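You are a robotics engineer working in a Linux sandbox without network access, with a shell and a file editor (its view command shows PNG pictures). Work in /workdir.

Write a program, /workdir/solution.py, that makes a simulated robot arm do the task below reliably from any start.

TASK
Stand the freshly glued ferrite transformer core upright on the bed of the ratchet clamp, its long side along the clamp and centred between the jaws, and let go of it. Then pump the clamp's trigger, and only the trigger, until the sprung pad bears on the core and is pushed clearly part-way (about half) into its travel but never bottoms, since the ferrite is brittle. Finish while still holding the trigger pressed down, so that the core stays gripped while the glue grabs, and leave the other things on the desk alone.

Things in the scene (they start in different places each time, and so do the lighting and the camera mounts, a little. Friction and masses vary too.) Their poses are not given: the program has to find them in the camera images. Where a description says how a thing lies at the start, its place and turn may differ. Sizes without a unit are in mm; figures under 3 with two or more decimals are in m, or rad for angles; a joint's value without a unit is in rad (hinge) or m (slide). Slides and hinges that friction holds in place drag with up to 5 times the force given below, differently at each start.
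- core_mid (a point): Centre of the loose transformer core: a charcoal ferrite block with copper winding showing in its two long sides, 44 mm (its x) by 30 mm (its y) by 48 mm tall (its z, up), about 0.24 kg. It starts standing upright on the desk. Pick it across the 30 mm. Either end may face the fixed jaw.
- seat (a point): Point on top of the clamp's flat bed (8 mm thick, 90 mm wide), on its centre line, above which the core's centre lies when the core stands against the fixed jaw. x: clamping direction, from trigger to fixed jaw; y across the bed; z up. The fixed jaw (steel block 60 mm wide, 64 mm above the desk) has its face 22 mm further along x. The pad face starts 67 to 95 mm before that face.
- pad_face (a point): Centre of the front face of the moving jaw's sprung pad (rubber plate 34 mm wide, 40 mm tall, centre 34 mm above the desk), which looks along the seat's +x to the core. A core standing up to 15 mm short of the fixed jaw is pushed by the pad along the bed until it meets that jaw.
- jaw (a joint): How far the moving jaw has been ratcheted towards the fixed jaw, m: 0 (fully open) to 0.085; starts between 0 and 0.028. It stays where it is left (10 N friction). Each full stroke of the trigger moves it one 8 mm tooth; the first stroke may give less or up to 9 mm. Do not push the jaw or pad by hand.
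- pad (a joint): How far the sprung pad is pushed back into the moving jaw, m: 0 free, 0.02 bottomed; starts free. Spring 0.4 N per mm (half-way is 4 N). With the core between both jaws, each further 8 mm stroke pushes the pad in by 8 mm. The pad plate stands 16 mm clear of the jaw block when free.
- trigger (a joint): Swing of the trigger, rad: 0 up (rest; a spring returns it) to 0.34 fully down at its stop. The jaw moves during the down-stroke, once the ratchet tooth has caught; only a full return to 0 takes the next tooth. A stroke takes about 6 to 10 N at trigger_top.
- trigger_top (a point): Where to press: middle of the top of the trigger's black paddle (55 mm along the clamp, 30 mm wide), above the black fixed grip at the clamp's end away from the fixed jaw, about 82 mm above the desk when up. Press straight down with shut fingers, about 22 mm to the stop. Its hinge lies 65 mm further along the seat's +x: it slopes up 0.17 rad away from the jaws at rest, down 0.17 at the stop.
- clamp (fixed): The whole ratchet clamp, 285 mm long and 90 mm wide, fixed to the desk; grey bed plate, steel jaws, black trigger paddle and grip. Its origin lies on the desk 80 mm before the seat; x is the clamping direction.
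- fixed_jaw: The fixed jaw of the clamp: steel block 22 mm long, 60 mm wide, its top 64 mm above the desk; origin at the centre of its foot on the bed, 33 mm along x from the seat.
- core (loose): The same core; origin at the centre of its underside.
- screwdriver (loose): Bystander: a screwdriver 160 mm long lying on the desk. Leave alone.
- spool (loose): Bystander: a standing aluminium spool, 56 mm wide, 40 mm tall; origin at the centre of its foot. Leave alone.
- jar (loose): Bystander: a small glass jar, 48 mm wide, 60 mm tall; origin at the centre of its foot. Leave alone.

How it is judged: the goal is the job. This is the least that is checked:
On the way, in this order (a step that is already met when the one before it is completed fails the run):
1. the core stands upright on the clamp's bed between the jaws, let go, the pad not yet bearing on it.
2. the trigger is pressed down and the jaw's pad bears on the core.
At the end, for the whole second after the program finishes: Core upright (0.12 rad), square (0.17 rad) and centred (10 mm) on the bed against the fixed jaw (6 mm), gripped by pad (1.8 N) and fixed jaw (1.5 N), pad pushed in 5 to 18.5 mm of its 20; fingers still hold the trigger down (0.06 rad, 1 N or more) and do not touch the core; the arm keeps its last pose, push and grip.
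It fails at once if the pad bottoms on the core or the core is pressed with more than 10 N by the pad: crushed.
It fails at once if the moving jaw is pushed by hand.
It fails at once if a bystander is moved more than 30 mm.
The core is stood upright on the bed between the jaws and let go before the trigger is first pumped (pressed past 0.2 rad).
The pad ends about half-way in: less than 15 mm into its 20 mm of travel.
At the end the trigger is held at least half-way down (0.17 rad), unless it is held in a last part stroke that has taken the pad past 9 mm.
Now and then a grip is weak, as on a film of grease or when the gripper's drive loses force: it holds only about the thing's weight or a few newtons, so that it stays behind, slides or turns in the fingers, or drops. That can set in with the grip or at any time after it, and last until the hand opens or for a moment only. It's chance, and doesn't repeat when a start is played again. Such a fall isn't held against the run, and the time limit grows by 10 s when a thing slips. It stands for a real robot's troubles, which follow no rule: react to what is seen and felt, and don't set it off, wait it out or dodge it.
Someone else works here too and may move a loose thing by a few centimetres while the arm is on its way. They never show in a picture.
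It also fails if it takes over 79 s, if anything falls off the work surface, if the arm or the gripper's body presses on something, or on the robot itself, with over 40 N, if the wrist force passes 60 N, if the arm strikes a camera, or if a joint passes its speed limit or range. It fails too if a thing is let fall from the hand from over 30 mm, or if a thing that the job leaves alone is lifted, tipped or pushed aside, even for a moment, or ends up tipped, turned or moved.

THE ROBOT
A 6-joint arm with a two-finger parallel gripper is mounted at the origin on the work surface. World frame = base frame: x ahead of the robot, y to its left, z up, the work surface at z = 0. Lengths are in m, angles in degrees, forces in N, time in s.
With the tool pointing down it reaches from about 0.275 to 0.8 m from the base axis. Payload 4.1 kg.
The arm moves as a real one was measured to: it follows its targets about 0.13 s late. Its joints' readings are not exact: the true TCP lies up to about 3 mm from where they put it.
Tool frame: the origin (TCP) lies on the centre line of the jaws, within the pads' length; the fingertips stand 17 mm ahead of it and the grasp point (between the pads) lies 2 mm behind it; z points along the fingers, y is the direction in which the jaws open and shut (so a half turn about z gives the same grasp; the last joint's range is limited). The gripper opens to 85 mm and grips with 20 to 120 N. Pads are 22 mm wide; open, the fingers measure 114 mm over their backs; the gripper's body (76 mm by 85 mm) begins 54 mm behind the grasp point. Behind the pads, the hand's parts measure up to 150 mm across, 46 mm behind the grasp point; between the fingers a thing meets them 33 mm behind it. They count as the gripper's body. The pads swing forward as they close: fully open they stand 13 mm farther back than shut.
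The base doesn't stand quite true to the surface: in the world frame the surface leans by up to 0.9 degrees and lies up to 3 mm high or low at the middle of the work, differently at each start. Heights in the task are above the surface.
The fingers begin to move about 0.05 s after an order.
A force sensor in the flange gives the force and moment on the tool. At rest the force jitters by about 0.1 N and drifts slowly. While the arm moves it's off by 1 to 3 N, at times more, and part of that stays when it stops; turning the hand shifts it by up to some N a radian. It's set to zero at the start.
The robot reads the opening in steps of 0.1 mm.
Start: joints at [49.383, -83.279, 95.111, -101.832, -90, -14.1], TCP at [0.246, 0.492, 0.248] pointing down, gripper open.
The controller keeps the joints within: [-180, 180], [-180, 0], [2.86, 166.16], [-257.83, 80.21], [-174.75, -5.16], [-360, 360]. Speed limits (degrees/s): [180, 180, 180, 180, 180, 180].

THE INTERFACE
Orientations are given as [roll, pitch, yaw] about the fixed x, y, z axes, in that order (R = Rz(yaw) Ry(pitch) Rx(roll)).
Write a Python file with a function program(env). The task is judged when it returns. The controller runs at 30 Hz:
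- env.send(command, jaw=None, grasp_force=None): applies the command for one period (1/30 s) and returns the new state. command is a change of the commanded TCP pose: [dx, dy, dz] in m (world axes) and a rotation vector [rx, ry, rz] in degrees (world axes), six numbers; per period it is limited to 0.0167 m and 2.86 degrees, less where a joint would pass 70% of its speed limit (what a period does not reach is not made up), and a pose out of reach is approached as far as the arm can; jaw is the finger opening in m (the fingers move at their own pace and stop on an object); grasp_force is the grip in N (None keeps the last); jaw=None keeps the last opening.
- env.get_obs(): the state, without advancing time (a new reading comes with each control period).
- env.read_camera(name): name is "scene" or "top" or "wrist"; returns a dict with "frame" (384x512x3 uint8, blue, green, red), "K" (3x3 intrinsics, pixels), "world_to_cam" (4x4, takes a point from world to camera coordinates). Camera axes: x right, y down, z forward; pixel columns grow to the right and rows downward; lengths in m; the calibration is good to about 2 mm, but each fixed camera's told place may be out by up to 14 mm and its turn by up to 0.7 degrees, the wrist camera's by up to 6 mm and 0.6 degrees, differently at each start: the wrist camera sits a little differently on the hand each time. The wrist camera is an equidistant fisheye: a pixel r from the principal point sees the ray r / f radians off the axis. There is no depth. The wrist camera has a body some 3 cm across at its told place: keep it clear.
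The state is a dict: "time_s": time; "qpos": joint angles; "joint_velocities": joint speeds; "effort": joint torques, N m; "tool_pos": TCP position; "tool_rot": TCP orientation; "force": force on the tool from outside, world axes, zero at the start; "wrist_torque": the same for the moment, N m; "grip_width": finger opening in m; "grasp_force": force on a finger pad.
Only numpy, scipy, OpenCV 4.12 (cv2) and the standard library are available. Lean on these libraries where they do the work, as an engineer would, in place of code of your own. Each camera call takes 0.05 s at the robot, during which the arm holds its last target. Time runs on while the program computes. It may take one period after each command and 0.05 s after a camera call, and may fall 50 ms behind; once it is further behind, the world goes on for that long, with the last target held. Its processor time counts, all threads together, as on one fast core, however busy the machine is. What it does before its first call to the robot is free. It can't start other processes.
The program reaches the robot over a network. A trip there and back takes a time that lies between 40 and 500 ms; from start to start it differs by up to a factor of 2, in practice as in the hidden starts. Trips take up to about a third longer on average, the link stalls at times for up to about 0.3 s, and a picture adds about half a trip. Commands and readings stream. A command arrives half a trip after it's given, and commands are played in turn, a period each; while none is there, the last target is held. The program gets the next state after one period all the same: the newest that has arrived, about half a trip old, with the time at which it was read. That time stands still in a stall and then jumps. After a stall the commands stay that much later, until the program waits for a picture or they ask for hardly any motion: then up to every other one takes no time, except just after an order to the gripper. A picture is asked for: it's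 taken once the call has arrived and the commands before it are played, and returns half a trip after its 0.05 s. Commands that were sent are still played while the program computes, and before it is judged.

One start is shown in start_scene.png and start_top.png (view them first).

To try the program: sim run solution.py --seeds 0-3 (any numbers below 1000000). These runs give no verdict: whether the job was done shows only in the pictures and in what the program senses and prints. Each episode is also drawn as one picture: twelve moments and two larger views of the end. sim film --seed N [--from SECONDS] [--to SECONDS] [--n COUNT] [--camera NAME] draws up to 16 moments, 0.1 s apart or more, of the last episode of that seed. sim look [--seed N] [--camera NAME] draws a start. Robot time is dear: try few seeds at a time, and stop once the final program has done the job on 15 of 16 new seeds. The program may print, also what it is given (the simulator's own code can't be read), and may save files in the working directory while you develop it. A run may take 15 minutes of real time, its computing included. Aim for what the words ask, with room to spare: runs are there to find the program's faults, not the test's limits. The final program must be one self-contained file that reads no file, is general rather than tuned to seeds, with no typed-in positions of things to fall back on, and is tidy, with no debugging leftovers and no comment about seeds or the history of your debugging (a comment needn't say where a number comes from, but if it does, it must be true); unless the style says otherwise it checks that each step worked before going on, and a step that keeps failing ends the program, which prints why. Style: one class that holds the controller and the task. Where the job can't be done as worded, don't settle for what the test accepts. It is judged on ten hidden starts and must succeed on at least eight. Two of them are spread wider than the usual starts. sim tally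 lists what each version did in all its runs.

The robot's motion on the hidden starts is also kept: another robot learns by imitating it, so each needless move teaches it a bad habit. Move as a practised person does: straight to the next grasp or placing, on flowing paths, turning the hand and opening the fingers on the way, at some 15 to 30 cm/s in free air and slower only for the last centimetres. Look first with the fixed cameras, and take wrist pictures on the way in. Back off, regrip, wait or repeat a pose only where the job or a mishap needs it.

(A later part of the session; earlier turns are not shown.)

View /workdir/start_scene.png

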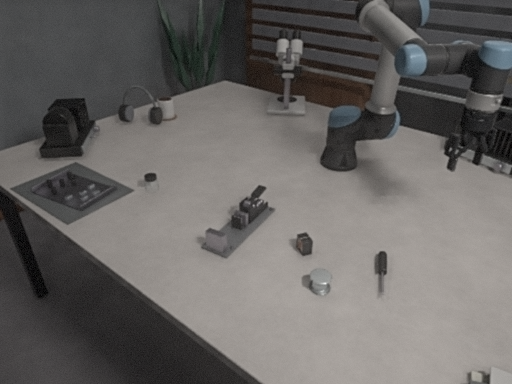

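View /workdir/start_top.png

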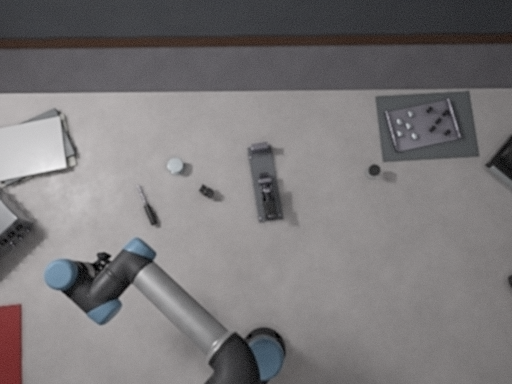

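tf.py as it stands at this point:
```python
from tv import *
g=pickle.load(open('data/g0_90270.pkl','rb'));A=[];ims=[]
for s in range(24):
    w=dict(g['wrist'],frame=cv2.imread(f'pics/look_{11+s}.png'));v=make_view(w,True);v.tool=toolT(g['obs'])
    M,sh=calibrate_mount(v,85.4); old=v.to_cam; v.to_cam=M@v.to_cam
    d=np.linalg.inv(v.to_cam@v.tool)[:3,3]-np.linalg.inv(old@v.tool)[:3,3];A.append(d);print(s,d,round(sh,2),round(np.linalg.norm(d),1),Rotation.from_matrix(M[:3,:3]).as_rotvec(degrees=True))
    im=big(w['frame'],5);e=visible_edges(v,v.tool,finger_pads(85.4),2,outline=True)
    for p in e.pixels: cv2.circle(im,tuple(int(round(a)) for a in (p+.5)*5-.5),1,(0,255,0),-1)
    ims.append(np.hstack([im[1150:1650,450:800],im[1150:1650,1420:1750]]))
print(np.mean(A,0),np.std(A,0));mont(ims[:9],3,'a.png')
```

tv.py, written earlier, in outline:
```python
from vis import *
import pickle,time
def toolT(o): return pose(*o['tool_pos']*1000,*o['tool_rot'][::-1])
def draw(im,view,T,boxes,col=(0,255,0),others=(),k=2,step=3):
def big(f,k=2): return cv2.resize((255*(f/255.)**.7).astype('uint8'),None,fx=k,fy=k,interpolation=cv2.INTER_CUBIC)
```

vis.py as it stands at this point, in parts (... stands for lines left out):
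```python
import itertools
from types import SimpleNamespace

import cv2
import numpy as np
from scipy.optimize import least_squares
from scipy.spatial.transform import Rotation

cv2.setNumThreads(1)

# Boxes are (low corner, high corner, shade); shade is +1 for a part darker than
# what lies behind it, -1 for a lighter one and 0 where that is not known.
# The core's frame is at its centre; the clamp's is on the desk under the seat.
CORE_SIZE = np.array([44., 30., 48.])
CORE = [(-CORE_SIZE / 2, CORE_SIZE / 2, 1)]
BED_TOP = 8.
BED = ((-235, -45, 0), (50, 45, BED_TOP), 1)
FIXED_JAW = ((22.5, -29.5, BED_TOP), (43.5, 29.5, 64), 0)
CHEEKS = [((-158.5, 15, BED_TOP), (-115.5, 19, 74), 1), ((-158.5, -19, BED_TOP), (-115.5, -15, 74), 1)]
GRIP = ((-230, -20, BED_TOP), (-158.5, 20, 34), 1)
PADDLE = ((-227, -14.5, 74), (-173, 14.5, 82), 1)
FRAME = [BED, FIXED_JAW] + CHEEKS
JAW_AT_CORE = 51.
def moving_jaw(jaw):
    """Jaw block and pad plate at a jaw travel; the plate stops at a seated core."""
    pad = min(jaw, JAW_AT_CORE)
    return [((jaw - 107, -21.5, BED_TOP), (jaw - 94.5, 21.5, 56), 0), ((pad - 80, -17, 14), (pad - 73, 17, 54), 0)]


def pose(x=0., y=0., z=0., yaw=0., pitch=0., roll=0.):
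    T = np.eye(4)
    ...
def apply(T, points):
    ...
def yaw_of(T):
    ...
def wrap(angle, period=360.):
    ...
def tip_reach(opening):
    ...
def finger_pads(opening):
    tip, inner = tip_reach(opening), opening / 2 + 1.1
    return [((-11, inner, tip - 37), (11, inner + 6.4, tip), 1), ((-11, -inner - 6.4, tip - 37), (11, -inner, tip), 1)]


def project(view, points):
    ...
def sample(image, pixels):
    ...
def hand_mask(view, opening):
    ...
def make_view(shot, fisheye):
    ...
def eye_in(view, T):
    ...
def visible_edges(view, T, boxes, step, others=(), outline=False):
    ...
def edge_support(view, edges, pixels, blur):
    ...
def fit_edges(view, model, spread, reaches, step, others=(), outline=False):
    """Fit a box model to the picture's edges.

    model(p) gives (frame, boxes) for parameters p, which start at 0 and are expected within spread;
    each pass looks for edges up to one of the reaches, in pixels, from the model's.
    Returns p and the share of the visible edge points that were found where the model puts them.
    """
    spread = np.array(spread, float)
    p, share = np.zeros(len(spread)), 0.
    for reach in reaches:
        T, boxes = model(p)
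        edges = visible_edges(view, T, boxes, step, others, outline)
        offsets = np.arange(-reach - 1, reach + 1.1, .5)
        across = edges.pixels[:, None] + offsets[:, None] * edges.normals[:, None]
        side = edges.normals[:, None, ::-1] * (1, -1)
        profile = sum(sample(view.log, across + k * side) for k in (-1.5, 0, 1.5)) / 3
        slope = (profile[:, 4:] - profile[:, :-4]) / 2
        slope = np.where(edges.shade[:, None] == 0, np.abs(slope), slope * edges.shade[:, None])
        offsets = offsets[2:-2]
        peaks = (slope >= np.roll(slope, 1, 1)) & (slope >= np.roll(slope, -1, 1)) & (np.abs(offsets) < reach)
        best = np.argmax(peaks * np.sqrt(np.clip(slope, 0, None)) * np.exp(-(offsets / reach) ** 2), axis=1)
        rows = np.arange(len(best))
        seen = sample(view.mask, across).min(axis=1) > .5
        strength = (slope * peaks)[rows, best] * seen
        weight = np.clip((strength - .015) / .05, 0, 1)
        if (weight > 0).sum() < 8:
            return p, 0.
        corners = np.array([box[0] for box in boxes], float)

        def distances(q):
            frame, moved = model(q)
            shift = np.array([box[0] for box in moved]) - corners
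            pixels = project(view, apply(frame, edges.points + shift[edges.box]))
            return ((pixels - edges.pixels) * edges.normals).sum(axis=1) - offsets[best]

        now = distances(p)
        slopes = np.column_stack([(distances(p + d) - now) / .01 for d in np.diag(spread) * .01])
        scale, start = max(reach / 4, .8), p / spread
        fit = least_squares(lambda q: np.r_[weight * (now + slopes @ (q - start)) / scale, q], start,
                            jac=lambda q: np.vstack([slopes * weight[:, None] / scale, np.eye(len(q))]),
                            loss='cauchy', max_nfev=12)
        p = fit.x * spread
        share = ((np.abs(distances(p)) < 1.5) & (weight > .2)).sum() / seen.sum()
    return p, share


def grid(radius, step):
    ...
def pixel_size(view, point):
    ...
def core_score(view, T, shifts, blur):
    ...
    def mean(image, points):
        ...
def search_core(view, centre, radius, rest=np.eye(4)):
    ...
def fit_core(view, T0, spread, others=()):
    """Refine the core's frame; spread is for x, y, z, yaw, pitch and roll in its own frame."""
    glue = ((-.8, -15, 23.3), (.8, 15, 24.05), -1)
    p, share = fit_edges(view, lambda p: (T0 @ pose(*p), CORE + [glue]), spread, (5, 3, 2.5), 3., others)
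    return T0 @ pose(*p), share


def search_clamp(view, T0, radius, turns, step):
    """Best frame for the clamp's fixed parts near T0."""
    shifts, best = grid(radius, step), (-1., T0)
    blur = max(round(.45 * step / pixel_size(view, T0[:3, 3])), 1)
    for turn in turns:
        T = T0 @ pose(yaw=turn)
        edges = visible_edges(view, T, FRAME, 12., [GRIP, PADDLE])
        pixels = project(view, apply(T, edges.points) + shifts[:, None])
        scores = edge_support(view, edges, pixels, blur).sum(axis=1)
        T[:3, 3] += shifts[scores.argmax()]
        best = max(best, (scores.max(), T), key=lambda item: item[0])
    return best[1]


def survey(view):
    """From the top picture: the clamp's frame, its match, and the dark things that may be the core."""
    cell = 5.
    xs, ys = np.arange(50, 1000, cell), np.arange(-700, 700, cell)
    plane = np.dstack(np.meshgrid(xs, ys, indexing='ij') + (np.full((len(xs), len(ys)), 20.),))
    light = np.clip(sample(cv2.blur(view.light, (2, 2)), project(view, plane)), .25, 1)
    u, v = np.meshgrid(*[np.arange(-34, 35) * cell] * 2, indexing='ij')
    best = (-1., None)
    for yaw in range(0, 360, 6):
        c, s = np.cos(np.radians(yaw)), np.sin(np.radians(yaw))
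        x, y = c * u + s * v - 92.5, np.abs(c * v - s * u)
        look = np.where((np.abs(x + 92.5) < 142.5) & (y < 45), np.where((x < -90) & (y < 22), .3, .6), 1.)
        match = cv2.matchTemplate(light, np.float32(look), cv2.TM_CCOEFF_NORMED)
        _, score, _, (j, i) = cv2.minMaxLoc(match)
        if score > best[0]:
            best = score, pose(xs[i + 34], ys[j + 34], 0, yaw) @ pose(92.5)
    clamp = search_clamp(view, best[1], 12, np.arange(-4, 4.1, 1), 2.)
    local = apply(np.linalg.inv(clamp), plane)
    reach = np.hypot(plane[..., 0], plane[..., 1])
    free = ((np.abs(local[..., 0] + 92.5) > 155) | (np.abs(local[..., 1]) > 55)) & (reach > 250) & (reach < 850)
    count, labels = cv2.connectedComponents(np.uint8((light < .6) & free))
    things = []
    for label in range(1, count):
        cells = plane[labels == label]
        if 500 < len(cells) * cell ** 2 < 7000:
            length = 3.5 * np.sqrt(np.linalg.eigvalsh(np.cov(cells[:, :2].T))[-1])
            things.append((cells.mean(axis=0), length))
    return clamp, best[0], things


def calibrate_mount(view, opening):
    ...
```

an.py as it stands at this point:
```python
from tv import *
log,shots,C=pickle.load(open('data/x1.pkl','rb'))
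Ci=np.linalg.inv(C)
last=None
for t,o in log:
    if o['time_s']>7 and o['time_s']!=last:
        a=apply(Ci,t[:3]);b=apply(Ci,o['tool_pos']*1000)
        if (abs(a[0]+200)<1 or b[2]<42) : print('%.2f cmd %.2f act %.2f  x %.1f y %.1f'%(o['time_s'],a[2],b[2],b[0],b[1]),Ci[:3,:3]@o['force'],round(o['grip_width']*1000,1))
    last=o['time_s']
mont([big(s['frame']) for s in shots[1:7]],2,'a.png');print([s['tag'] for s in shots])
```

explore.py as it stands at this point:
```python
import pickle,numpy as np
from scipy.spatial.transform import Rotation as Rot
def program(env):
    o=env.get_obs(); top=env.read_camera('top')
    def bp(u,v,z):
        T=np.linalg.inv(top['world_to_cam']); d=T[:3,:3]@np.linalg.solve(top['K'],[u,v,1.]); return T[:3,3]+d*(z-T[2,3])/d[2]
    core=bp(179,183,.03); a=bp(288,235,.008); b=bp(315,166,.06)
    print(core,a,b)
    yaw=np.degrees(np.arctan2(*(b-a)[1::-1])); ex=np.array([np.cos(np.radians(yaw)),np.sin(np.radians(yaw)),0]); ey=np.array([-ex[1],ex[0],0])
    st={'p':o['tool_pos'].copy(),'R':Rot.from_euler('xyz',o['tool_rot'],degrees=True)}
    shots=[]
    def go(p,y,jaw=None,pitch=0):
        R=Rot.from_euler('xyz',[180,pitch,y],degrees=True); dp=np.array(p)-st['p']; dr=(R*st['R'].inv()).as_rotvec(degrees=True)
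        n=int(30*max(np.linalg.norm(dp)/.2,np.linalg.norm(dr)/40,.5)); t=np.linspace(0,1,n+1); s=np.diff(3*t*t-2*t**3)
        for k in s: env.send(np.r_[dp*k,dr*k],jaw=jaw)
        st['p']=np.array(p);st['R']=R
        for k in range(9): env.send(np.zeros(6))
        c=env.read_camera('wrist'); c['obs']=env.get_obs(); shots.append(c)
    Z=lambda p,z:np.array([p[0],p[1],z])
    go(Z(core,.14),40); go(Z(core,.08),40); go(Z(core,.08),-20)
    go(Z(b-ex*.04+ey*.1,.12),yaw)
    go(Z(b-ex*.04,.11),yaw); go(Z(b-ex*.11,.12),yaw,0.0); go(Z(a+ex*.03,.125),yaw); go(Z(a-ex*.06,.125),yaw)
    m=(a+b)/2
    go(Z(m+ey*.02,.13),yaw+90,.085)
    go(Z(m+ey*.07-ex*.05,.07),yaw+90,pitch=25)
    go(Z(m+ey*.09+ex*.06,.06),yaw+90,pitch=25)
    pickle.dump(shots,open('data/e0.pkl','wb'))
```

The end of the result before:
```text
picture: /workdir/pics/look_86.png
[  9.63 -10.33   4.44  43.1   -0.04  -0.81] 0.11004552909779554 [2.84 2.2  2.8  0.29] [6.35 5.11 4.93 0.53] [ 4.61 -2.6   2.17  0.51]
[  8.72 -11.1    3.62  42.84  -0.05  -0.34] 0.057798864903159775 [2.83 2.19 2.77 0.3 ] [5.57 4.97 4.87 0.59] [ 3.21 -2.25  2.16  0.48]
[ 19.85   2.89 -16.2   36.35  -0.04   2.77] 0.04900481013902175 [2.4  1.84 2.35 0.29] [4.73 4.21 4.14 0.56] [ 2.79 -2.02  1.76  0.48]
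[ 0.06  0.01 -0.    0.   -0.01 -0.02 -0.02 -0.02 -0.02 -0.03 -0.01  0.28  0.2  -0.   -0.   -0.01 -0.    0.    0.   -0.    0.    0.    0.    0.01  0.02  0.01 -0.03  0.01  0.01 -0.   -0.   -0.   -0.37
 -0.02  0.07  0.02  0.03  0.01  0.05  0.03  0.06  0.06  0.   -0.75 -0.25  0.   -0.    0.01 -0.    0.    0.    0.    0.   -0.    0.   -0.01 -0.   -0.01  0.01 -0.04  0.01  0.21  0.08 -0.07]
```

```bash
cd /workdir; python3 - <<'E'
s=open('vis.py').read()
s=s.replace("""    tip, inner = tip_reach(opening), opening / 2 + 1.1
    return [((-11, inner, tip - 37), (11, inner + 6.4, tip), 1), ((-11, -inner - 6.4, tip - 37), (11, -inner, tip), 1)]""","""    \"\"\"The pads as the wrist camera sees their outline, which their rounded near corners cut short.\"\"\"
    tip, inner = tip_reach(opening) - .4, opening / 2
    return [((-11, inner, tip - 37), (8.8, inner + 7.5, tip), 1), ((-11, -inner - 7.5, tip - 37), (8.8, -inner, tip), 1)]""")
s+='''

def fit_clamp(view, T0, spread, others=()):
    """Refine the clamp's frame by its fixed parts; spread is for x, y, z, yaw, pitch and roll."""
    p, share = fit_edges(view, lambda p: (T0 @ pose(*p), FRAME), spread, (6, 4, 2.5), 4., [GRIP, PADDLE, *others])
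    return T0 @ pose(*p), share


def measure_jaw(view, clamp, low, high, others=()):
    """The jaw's travel, searched between low and high, and the share of its edges found."""
    def support(jaw):
        edges = visible_edges(view, clamp, moving_jaw(jaw), 3., blockers)
        upper = edges.points[:, 2] > 50
        return (edge_support(view, edges, edges.pixels[None], 1)[0] * upper).sum()

    blockers = CHEEKS + list(others)
    start = max(np.arange(max(low, -1), high, 1.), key=support)
    p, share = fit_edges(view, lambda p: (clamp, moving_jaw(start + p[0])), [2], (3, 2.5), 2., blockers)
    return start + p[0], share, [round(float(support(j))) for j in np.arange(-4,30)]
'''
open('vis.py','w').write(s)
E
python3 tf.py | tail -25 | cut -c1-34| paste - - -; cat > tj.py <<'E'
from tv import *
log,shots,C=pickle.load(open('data/x1.pkl','rb'))
v=make_view(shots[0],True);v.tool=toolT(shots[0]['obs']);H=v.to_cam@v.tool;M,sh=calibrate_mount(v,85.4)
def view(s):
    v=make_view(s,True);v.tool=np.linalg.inv(v.to_cam)@H;v.to_cam=M@v.to_cam;v.mask=hand_mask(v,s['obs']['grip_width']*1000);return v
ims=[];C0=C
E0=pickle.load(open('data/e0.pkl','rb'))
for s in shots[1:]+E0[3:9]:
    v=view(s);im=big(s['frame']);im[cv2.resize(v.mask,None,fx=2,fy=2)<.5,0]+=50;tag=s.get('tag','e')
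    if tag=='core':
        sc,T=search_core(v,(563,308,24),30);T,sh=fit_core(v,T,(5,5,3,5,.5,.5));print(T[:3,3],sh);draw(im,v,T,CORE)
    else:
        oth=[] if tag in('standoff','e') else [((-31,-15,8),(13,15,56),1)]
        t0=time.process_time()
        C,sh=fit_clamp(v,C0,(3,3,3,1,.5,.5),oth);j=measure_jaw(v,C,-1,40,oth)
        d=np.linalg.inv(C0)@C
        print(tag,d[:3,3],apply(d,(-200,0,82)),Rotation.from_matrix(d[:3,:3]).as_rotvec(degrees=True),round(sh,2),np.array(j[:2]),j[2],time.process_time()-t0)
        draw(im,v,C,FRAME+moving_jaw(j[0]),others=oth+[GRIP,PADDLE],step=4)
        if tag=='standoff':
            T,sh=fit_core(v,v.tool@pose(0,0,7,roll=180),(3,.5,3,.5,3,.5));print(' hand',apply(np.linalg.inv(v.tool),T[:3,3]),Rotation.from_matrix(T[:3,:3]).as_euler('xyz',degrees=True),sh);draw(im,v,T,CORE,(0,0,255))
        elif tag!='e':
            sc,T=search_core(v,apply(C,(-9,0,32)),25);T,sh=fit_core(v,T,(3,3,1,4,.5,.5));d=np.linalg.inv(C)@T;print(' core',d[:3,3],yaw_of(d),sc,sh);draw(im,v,T,CORE,(0,0,255))
    ims.append(im)
mont([ims[i] for i in (0,1,3,4)],2,'a.png')
E
python3 tj.py
```

View /workdir/a.png

```text
0 [ 2.92 -1.43  2.62] 1.0 4.2 [ 0.	1 [2.06 4.09 1.58] 1.0 4.8 [ 0.   	2 [ 4.5  -1.02 -0.6 ] 1.0 4.6 [ 0.
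3 [-0.51 -0.12  2.85] 1.0 2.9 [ 0.	4 [-0.99  0.05 -4.34] 1.0 4.4 [ 0.	5 [-4.47 -1.91 -2.18] 1.0 5.3 [ 0.
6 [-0.15 -1.77  4.81] 1.0 5.1 [ 0.	7 [-0.07  1.83  1.79] 1.0 2.6 [ 0.	8 [1.34 1.5  1.53] 1.0 2.5 [ 0.   
9 [-0.14 -2.49  1.6 ] 1.0 3.0 [ 0.	10 [ 3.34  3.85 -1.89] 1.0 5.4 [ 0	11 [ 5.05 -2.19 -2.03] 1.0 5.9 [ 0
12 [-2.28  0.29  4.29] 1.0 4.9 [ 0	13 [-0.02 -3.34  2.55] 1.0 4.2 [ 0	14 [ 2.47 -1.42  1.47] 1.0 3.2 [ 0
15 [-1.27  5.18  4.28] 1.0 6.8 [ 0	16 [3.09 0.74 3.32] 1.0 4.6 [ 0.  	17 [-3.92  0.56  3.87] 1.0 5.5 [ 0
18 [ 3.07 -1.26  4.63] 1.0 5.7 [ 0	19 [1.43 2.54 0.36] 1.0 2.9 [ 0.  	20 [-0.45 -0.03  2.39] 1.0 2.4 [ 0
21 [-1.85 -0.3   1.44] 1.0 2.4 [ 0	22 [ 2.29 -0.4  -1.64] 1.0 2.8 [-0	23 [ 1.04 -0.95  5.17] 1.0 5.4 [ 0
[0.69 0.08 1.58] [2.42 2.12 2.51]		
[560.78 309.01  24.46] 0.959349593495935
standoff [ 0.78 -0.27 -0.98] [-202.53    5.78   72.18] [-2.25 -2.48 -0.85] 0.65 [32.21  0.17] [3, 3, 3, 3, 3, 3, 3, 3, 2, 2, 1, 2, 2, 2, 2, 1, 2, 2, 2, 2, 2, 2, 3, 3, 3, 3, 3, 2, 4, 6, 6, 5, 3, 3] 0.19082496399999993
 hand [-3.15 -0.12  7.52] [  0.37  -0.18 -22.25] 1.0
above [1.97 0.   6.92] [-201.4     8.58   79.66] [-0.32 -2.62 -2.31] 0.65 [-1.54  0.81] [15, 21, 26, 24, 20, 19, 15, 13, 12, 13, 15, 15, 14, 13, 14, 13, 12, 12, 12, 10, 6, 8, 10, 10, 9, 11, 13, 13, 10, 12, 14, 15, 8, 6] 0.1748895469999998
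 core [-12.34  -0.3   22.04] -178.8292831076916 0.76985836 0.7770700636942676
trigger [-3.12  1.64 -1.3 ] [-203.1     1.78   80.75] [ 0.42  0.01 -0.21] 0.4 [0.28 0.46] [12, 6, 7, 20, 30, 25, 20, 11, 6, 5, 6, 10, 9, 6, 5, 8, 12, 17, 13, 6, 12, 12, 6, 4, 7, 11, 10, 6, 7, 11, 14, 6, 11, 13] 0.19075200300000006
 core [-7.94  1.86 37.33] -175.93500811642227 0.93857986 0.8089171974522293
down [-2.7  -0.53 -1.39] [-202.16    2.93   81.85] [ 0.08  0.35 -1.03] 0.35 [2.71 0.36] [5, 9, 11, 7, 3, 8, 22, 26, 20, 10, 6, 2, 2, 7, 9, 5, 2, 3, 8, 15, 15, 5, 14, 15, 9, 6, 9, 14, 12, 8, 9, 11, 12, 10] 0.18903173399999984
 core [-5.52  0.14 31.93] 179.65735135699148 1.0285063 0.8089171974522293
up [-2.8   0.69 -1.26] [-202.78    1.63   80.79] [-0.25  0.02 -0.17] 0.39 [3.17 0.4 ] [7, 5, 10, 9, 4, 5, 19, 28, 24, 16, 10, 4, 3, 6, 9, 8, 4, 3, 7, 13, 18, 12, 8, 12, 11, 7, 8, 14, 15, 9, 7, 6, 12, 15] 0.22773120999999996
 core [-8.72  2.47 37.6 ] -176.32956881543868 1.0415399 0.8152866242038217
down [-1.86 -0.77 -2.28] [-200.45    2.95   83.  ] [-0.09  0.94 -1.03] 0.33 [9.62 0.4 ] [12, 11, 9, 3, 4, 6, 9, 4, 9, 10, 5, 2, 12, 24, 23, 16, 10, 5, 2, 4, 9, 10, 7, 5, 5, 11, 17, 14, 10, 16, 14, 6, 7, 11] 0.22364863999999995
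 core [-6.65  0.32 32.86] 179.7245908816492 1.0696458 0.8012820512820513
e [ 2.5  -1.14 -1.86] [-202.96   10.05   64.35] [-4.52 -4.33 -1.51] 0.73 [25.94  0.16] [3, 3, 3, 3, 4, 4, 3, 2, 1, 1, 1, 1, 1, 1, 1, 2, 4, 4, 5, 5, 5, 5, 6, 6, 5, 5, 5, 4, 6, 8, 8, 8, 7, 7] 0.20329810099999968
e [ 1.49 -0.54  7.11] [-200.36    6.17   84.16] [ 0.32 -1.42 -2.04] 0.59 [-0.3   0.62] [13, 16, 21, 29, 32, 25, 21, 15, 12, 11, 12, 13, 13, 11, 10, 12, 14, 14, 14, 14, 11, 5, 7, 10, 10, 9, 10, 12, 12, 12, 11, 13, 12, 8] 0.19054501399999957
e [-3.16  0.36  6.45] [-203.78    5.94   86.73] [-0.3  -0.49 -1.47] 0.88 [2.29 0.45] [5, 6, 10, 8, 3, 8, 16, 15, 12, 14, 11, 5, 7, 11, 11, 7, 4, 4, 7, 12, 12, 12, 12, 5, 11, 14, 12, 9, 10, 11, 10, 5, 4, 7] 0.19802344599999966
e [-0.04  3.5   5.99] [-203.47    2.32   79.06] [-0.43 -2.54  0.5 ] 0.57 [0.69 0.48] [7, 9, 21, 26, 27, 19, 10, 6, 3, 7, 10, 8, 3, 3, 6, 10, 14, 10, 6, 10, 8, 3, 3, 5, 8, 7, 5, 3, 4, 7, 3, 7, 9, 5] 0.20025635000000008
e [-3.29  0.23 -2.57] [-203.18   -1.53   79.69] [-0.75  0.07  0.81] 0.4 [-1.  0.] [0, 0, 0, 0, 0, 0, 0, 0, 0, 0, 0, 0, 0, 0, 0, 0, 0, 0, 0, 0, 0, 0, 0, 0, 0, 0, 0, 0, 0, 0, 0, 0, 0, 0] 0.170694256
e [-2.19  1.2  -2.74] [-200.8     2.06   82.56] [ 2.06  0.94 -1.11] 0.57 [-1.19  0.66] [11, 24, 32, 24, 22, 12, 4, 5, 5, 7, 8, 6, 6, 12, 14, 17, 14, 7, 12, 14, 11, 5, 4, 7, 11, 9, 4, 6, 11, 10, 4, 13, 11, 3] 0.19580269699999953
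```

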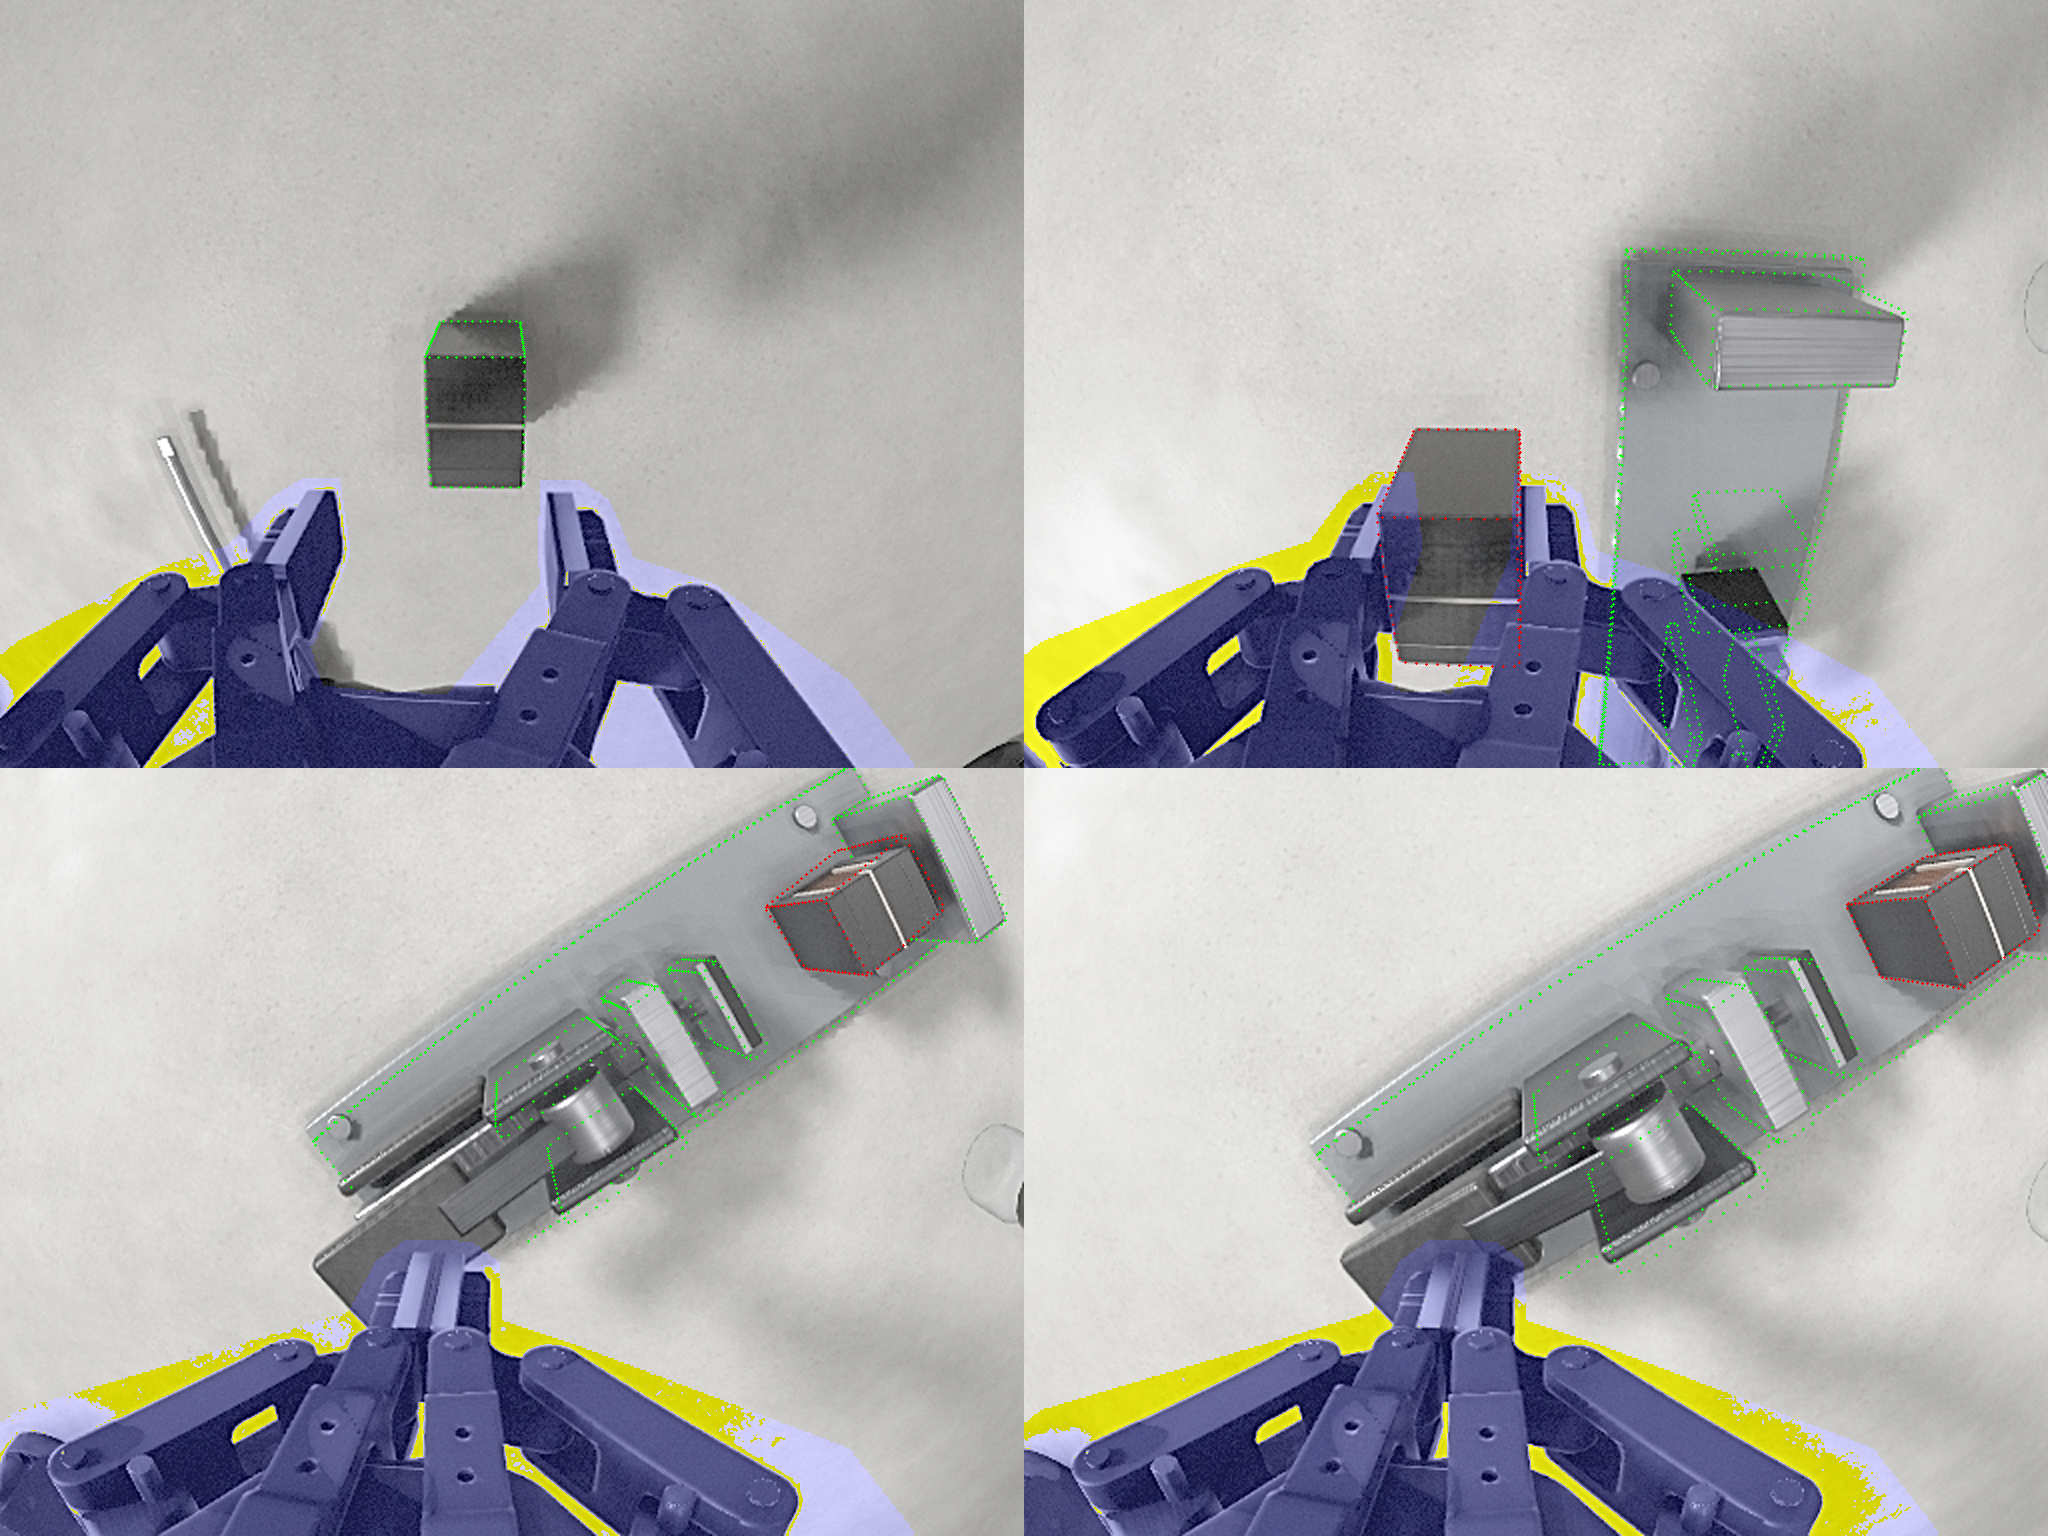

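```bash
cd /workdir; python3 - <<'E'
s=open('vis.py').read()
a=s.index("        scale, start = max(reach / 4");b=s.index("        share = ((np.abs(dist")
s=s[:a]+"""        scale, start = reach / 3, p / spread
        q = start
        for _ in range(8):
            trust = weight / (scale ** 2 + (now + slopes @ (q - start)) ** 2) * step / 12
            q = np.linalg.solve(slopes.T * trust @ slopes + np.eye(len(q)), slopes.T * trust @ (slopes @ start - now))
        p = q * spread
"""+s[b:]
s=s.replace("peaks * np.sqrt(np.clip(slope, 0, None)) * np.exp","peaks * slope * np.exp").replace("from scipy.optimize import least_squares\n","")
a=s.index("def search_clamp");b=s.index("def survey")
s=s[:a]+'''def search_clamp(view, T0, radius, step, turns, heights=(0,), others=()):
    """Best frame for the clamp's fixed parts near T0."""
    shifts = np.vstack([grid(radius, step) + (0, 0, z) for z in heights])
    blur = max(round(.45 * step / pixel_size(view, T0[:3, 3])), 1)
    edges = visible_edges(view, T0, FRAME, 9., [GRIP, PADDLE, *others])
    best = (-1., T0)
    for turn in turns:
        T = T0 @ pose(yaw=turn)
        scores = edge_support(view, edges, project(view, apply(T, edges.points) + shifts[:, None]), blur).sum(axis=1)
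        T[:3, 3] += shifts[scores.argmax()]
        best = max(best, (scores.max(), T), key=lambda item: item[0])
    return best[1]


'''+s[b:]
s=s.replace("search_clamp(view, best[1], 12, np.arange(-4, 4.1, 1), 2.)","search_clamp(view, best[1], 12, 1.5, np.arange(-4, 4.1, .5))")
a=s.index("def fit_clamp")
s=s[:a]+'''def fit_clamp(view, T0, others=()):
    """Refine the clamp's frame, known to a few millimetres, by its fixed parts."""
    T0 = search_clamp(view, T0, 4, 1., np.arange(-1.5, 1.6, .5), (-4, -2, 0, 2, 4), others)
    p, share = fit_edges(view, lambda p: (T0 @ pose(*p), FRAME), (2, 2, 2, .5, .5, .3), (4, 3, 2.5), 4., [GRIP, PADDLE, *others])
    return T0 @ pose(*p), share


def measure_jaw(view, clamp, low, high):
    """The jaw's travel, searched between low and high, and how clearly its edges show there (0..1)."""
    edges = visible_edges(view, clamp, moving_jaw((low + high) / 2), 2.)
    upper = edges.points[:, 2] > 53
    corners = np.array([box[0] for box in moving_jaw((low + high) / 2)])
    jaws = np.arange(low, high, .2)
    shifts = np.array([[box[0] for box in moving_jaw(jaw)] for jaw in jaws]) - corners
    support = edge_support(view, edges, project(view, apply(clamp, edges.points + shifts[:, edges.box])), 1)
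    support = support[:, upper].mean(axis=1)
    return jaws[support.argmax()], support.max(), np.int32(support[::5]*100)
'''
s=s.replace("""    return [((jaw - 107, -21.5, BED_TOP), (jaw - 94.5, 21.5, 56), 0), ((pad - 80, -17, 14), (pad - 73, 17, 54), 0)]""","""    return [((jaw - 107, -21.5, BED_TOP), (jaw - 94.5, 21.5, 56), 0),
            ((pad - 80, -17, 14), (pad - 76.5, 17, 54), 0), ((pad - 76.5, -17, 14), (pad - 73, 17, 54), 1)]""")
s=s.replace("(5, 3, 2.5), 3., others","(4, 3, 2.5), 3., others")
open('vis.py','w').write(s)
s=open('tj.py').read()
s=s.replace("C,sh=fit_clamp(v,C0,(3,3,3,1,.5,.5),oth);j=measure_jaw(v,C,-1,40,oth)","C,sh=fit_clamp(v,search_clamp(v,C0,30,3.,(-1.5,0,1.5)),oth);j=measure_jaw(v,C,-3,30)").replace("C0=C\n","C0=pose(600.8,-177.7,0,-22)\n")
s=s.replace("im[cv2.resize(v.mask,None,fx=2,fy=2)<.5,0]+=50;","").replace("mont([ims[i] for i in (0,1,3,4)],2,'a.png')","mont([ims[i] for i in (1,3,4,9,10,12)],2,'a.png')")
open('tj.py','w').write(s)
E
OMP_NUM_THREADS=1 python3 tj.py
```

View /workdir/a.png

```text
[561.01 308.89  24.79] 0.959349593495935
standoff [-0.67 -1.62 -2.39] [-199.87   -6.09   81.42] [0.01 0.52 1.28] 0.75 [29.6   0.06] [1 1 2 2 3 2 3 3 3 2 1 1 1 1 1 1 1 1 1 1 1 1 2 2 2 2 3 3 3 2 3 3 5] 0.2112898430000001
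 hand [-2.59 -0.05  6.88] [  0.12   0.04 -21.94] 1.0
above [-1.06  0.6  -2.74] [-201.23   -0.81   78.84] [ 0.15 -0.12  0.34] 0.68 [-2.2   0.42] [39 42 34 31 30 29 28 23 18 17 16 15 16 15 14 15 15 13  8  9 13 13 12 13 16 17 13 14 18 20 14  7 11] 0.18804180400000003
 core [-6.36 -2.52 31.53] -179.6466350100626 0.85025024 0.732484076433121
trigger [-1.46  3.97 -0.58] [-201.53    4.86   81.25] [ 0.21 -0.05 -0.34] 0.67 [1.2  0.41] [ 8 11  6 26 40 32 24 21 21 14  7  8 10  7  4  4  9 14 16  7  8 11  8  3  4  8  8  4 -1 -2  5 13 14] 0.17711797799999984
 core [-4.09 -4.57 32.05] -177.7709193360921 1.0538628 0.8343949044585988
down [-21.65   4.17  -1.9 ] [-221.99    3.69   79.28] [-0.11 -0.23  0.18] 0.52 [25.6   0.38] [18  9 11 16 11  4  3  0 -1  2  8 16 18  8  9 13 13 13  8  5  6  8  8  2  4 10  5 20 35 34 22 14 21] 0.19014811499999995
 core [16.84 -6.95 32.2 ] 7.985015788730452 0.85535574 0.49044585987261147
up [-1.95  3.85 -0.22] [-202.47    4.72   80.5 ] [ 0.24 -0.37 -0.35] 0.68 [5.4  0.39] [ 8 10  7  0  7 11  5 25 38 32 24 21 21 13  7  8 10  7  3  2  7 15 17  5  9  9  4 -2  0  6 15 16 15] 0.17274544700000005
 core [-3.56 -4.32 31.87] -177.80332859650107 1.0418828 0.8535031847133758
down [-21.56   4.14  -1.81] [-221.79    3.65   79.62] [-0.14 -0.16  0.2 ] 0.52 [16.4   0.19] [ 8  7  8 13 15  9  4 14 18  9  8 11  8  5  4  1  0  0  6 16 17  7  7 12 11 10  7  5  5  9 10  1  4] 0.18958922300000003
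 core [16.82 -7.31 32.14] 10.328071245250479 0.83004 0.47435897435897434
e [-0.32 -1.76 -6.48] [-200.61   -4.55   74.75] [ 0.07 -0.22  0.77] 0.75 [0.6  0.09] [8 8 8 9 8 7 4 3 3 1 0 0 0 1 1 1 1 2 3 3 3 4 4 4 5 6 5 4 4 3 4 7 8] 0.20850991299999988
e [ 3.88  0.84 -4.78] [-196.16   -0.27   77.12] [ 0.04 -0.03  0.3 ] 0.55 [-3.    0.26] [25 19 18 17 15 14 17 15 14 14 13 10  5 10 13 13 13 14 16 14 12 16 20 18 10  8 12 13 15 15 15 13  9] 0.18693576300000014
e [-0.17  0.78 -0.06] [-198.93   -3.84   84.78] [-0.03  0.81  1.34] 0.73 [-0.6   0.34] [ 6 14 31 31 13 20 27 23 14 13 14 12  7  7  7 13 16 17 15  7 12 13 14 10 11 11 11  7  5  6  9  9  3] 0.1758859789999998
e [ 0.23  2.62 -1.5 ] [-199.73    0.07   80.56] [0.05 0.02 0.71] 0.81 [0.   0.49] [15 16 35 49 35 29 24 28 21 11 12 13  9  4  6 11 14 12  4 10 10  6  2  3  7  8  7  3  3  6  6  2  8] 0.1609083010000001
e [-37.08   1.72   5.14] [-236.87   -1.4    87.6 ] [-0.19  0.13  0.97] 0.5 [-1.6  0. ] [0 0 0 0 0 0 0 0 0 0 0 0 0 0 0 0 0 0 0 0 0 0 0 0 0 0 0 0 0 0 0 0 0] 0.16420133299999984
e [-0.59  0.47 -0.32] [-200.41   -2.67   82.05] [-0.05  0.11  0.92] 0.68 [0.2  0.48] [14  6 36 47 37 32 23 20 20 14  7 10 10  6  9 14 16 19 14  6 15 14  7  5  5  9 11  6  4  8 11  7 10] 0.17237837600000017
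```

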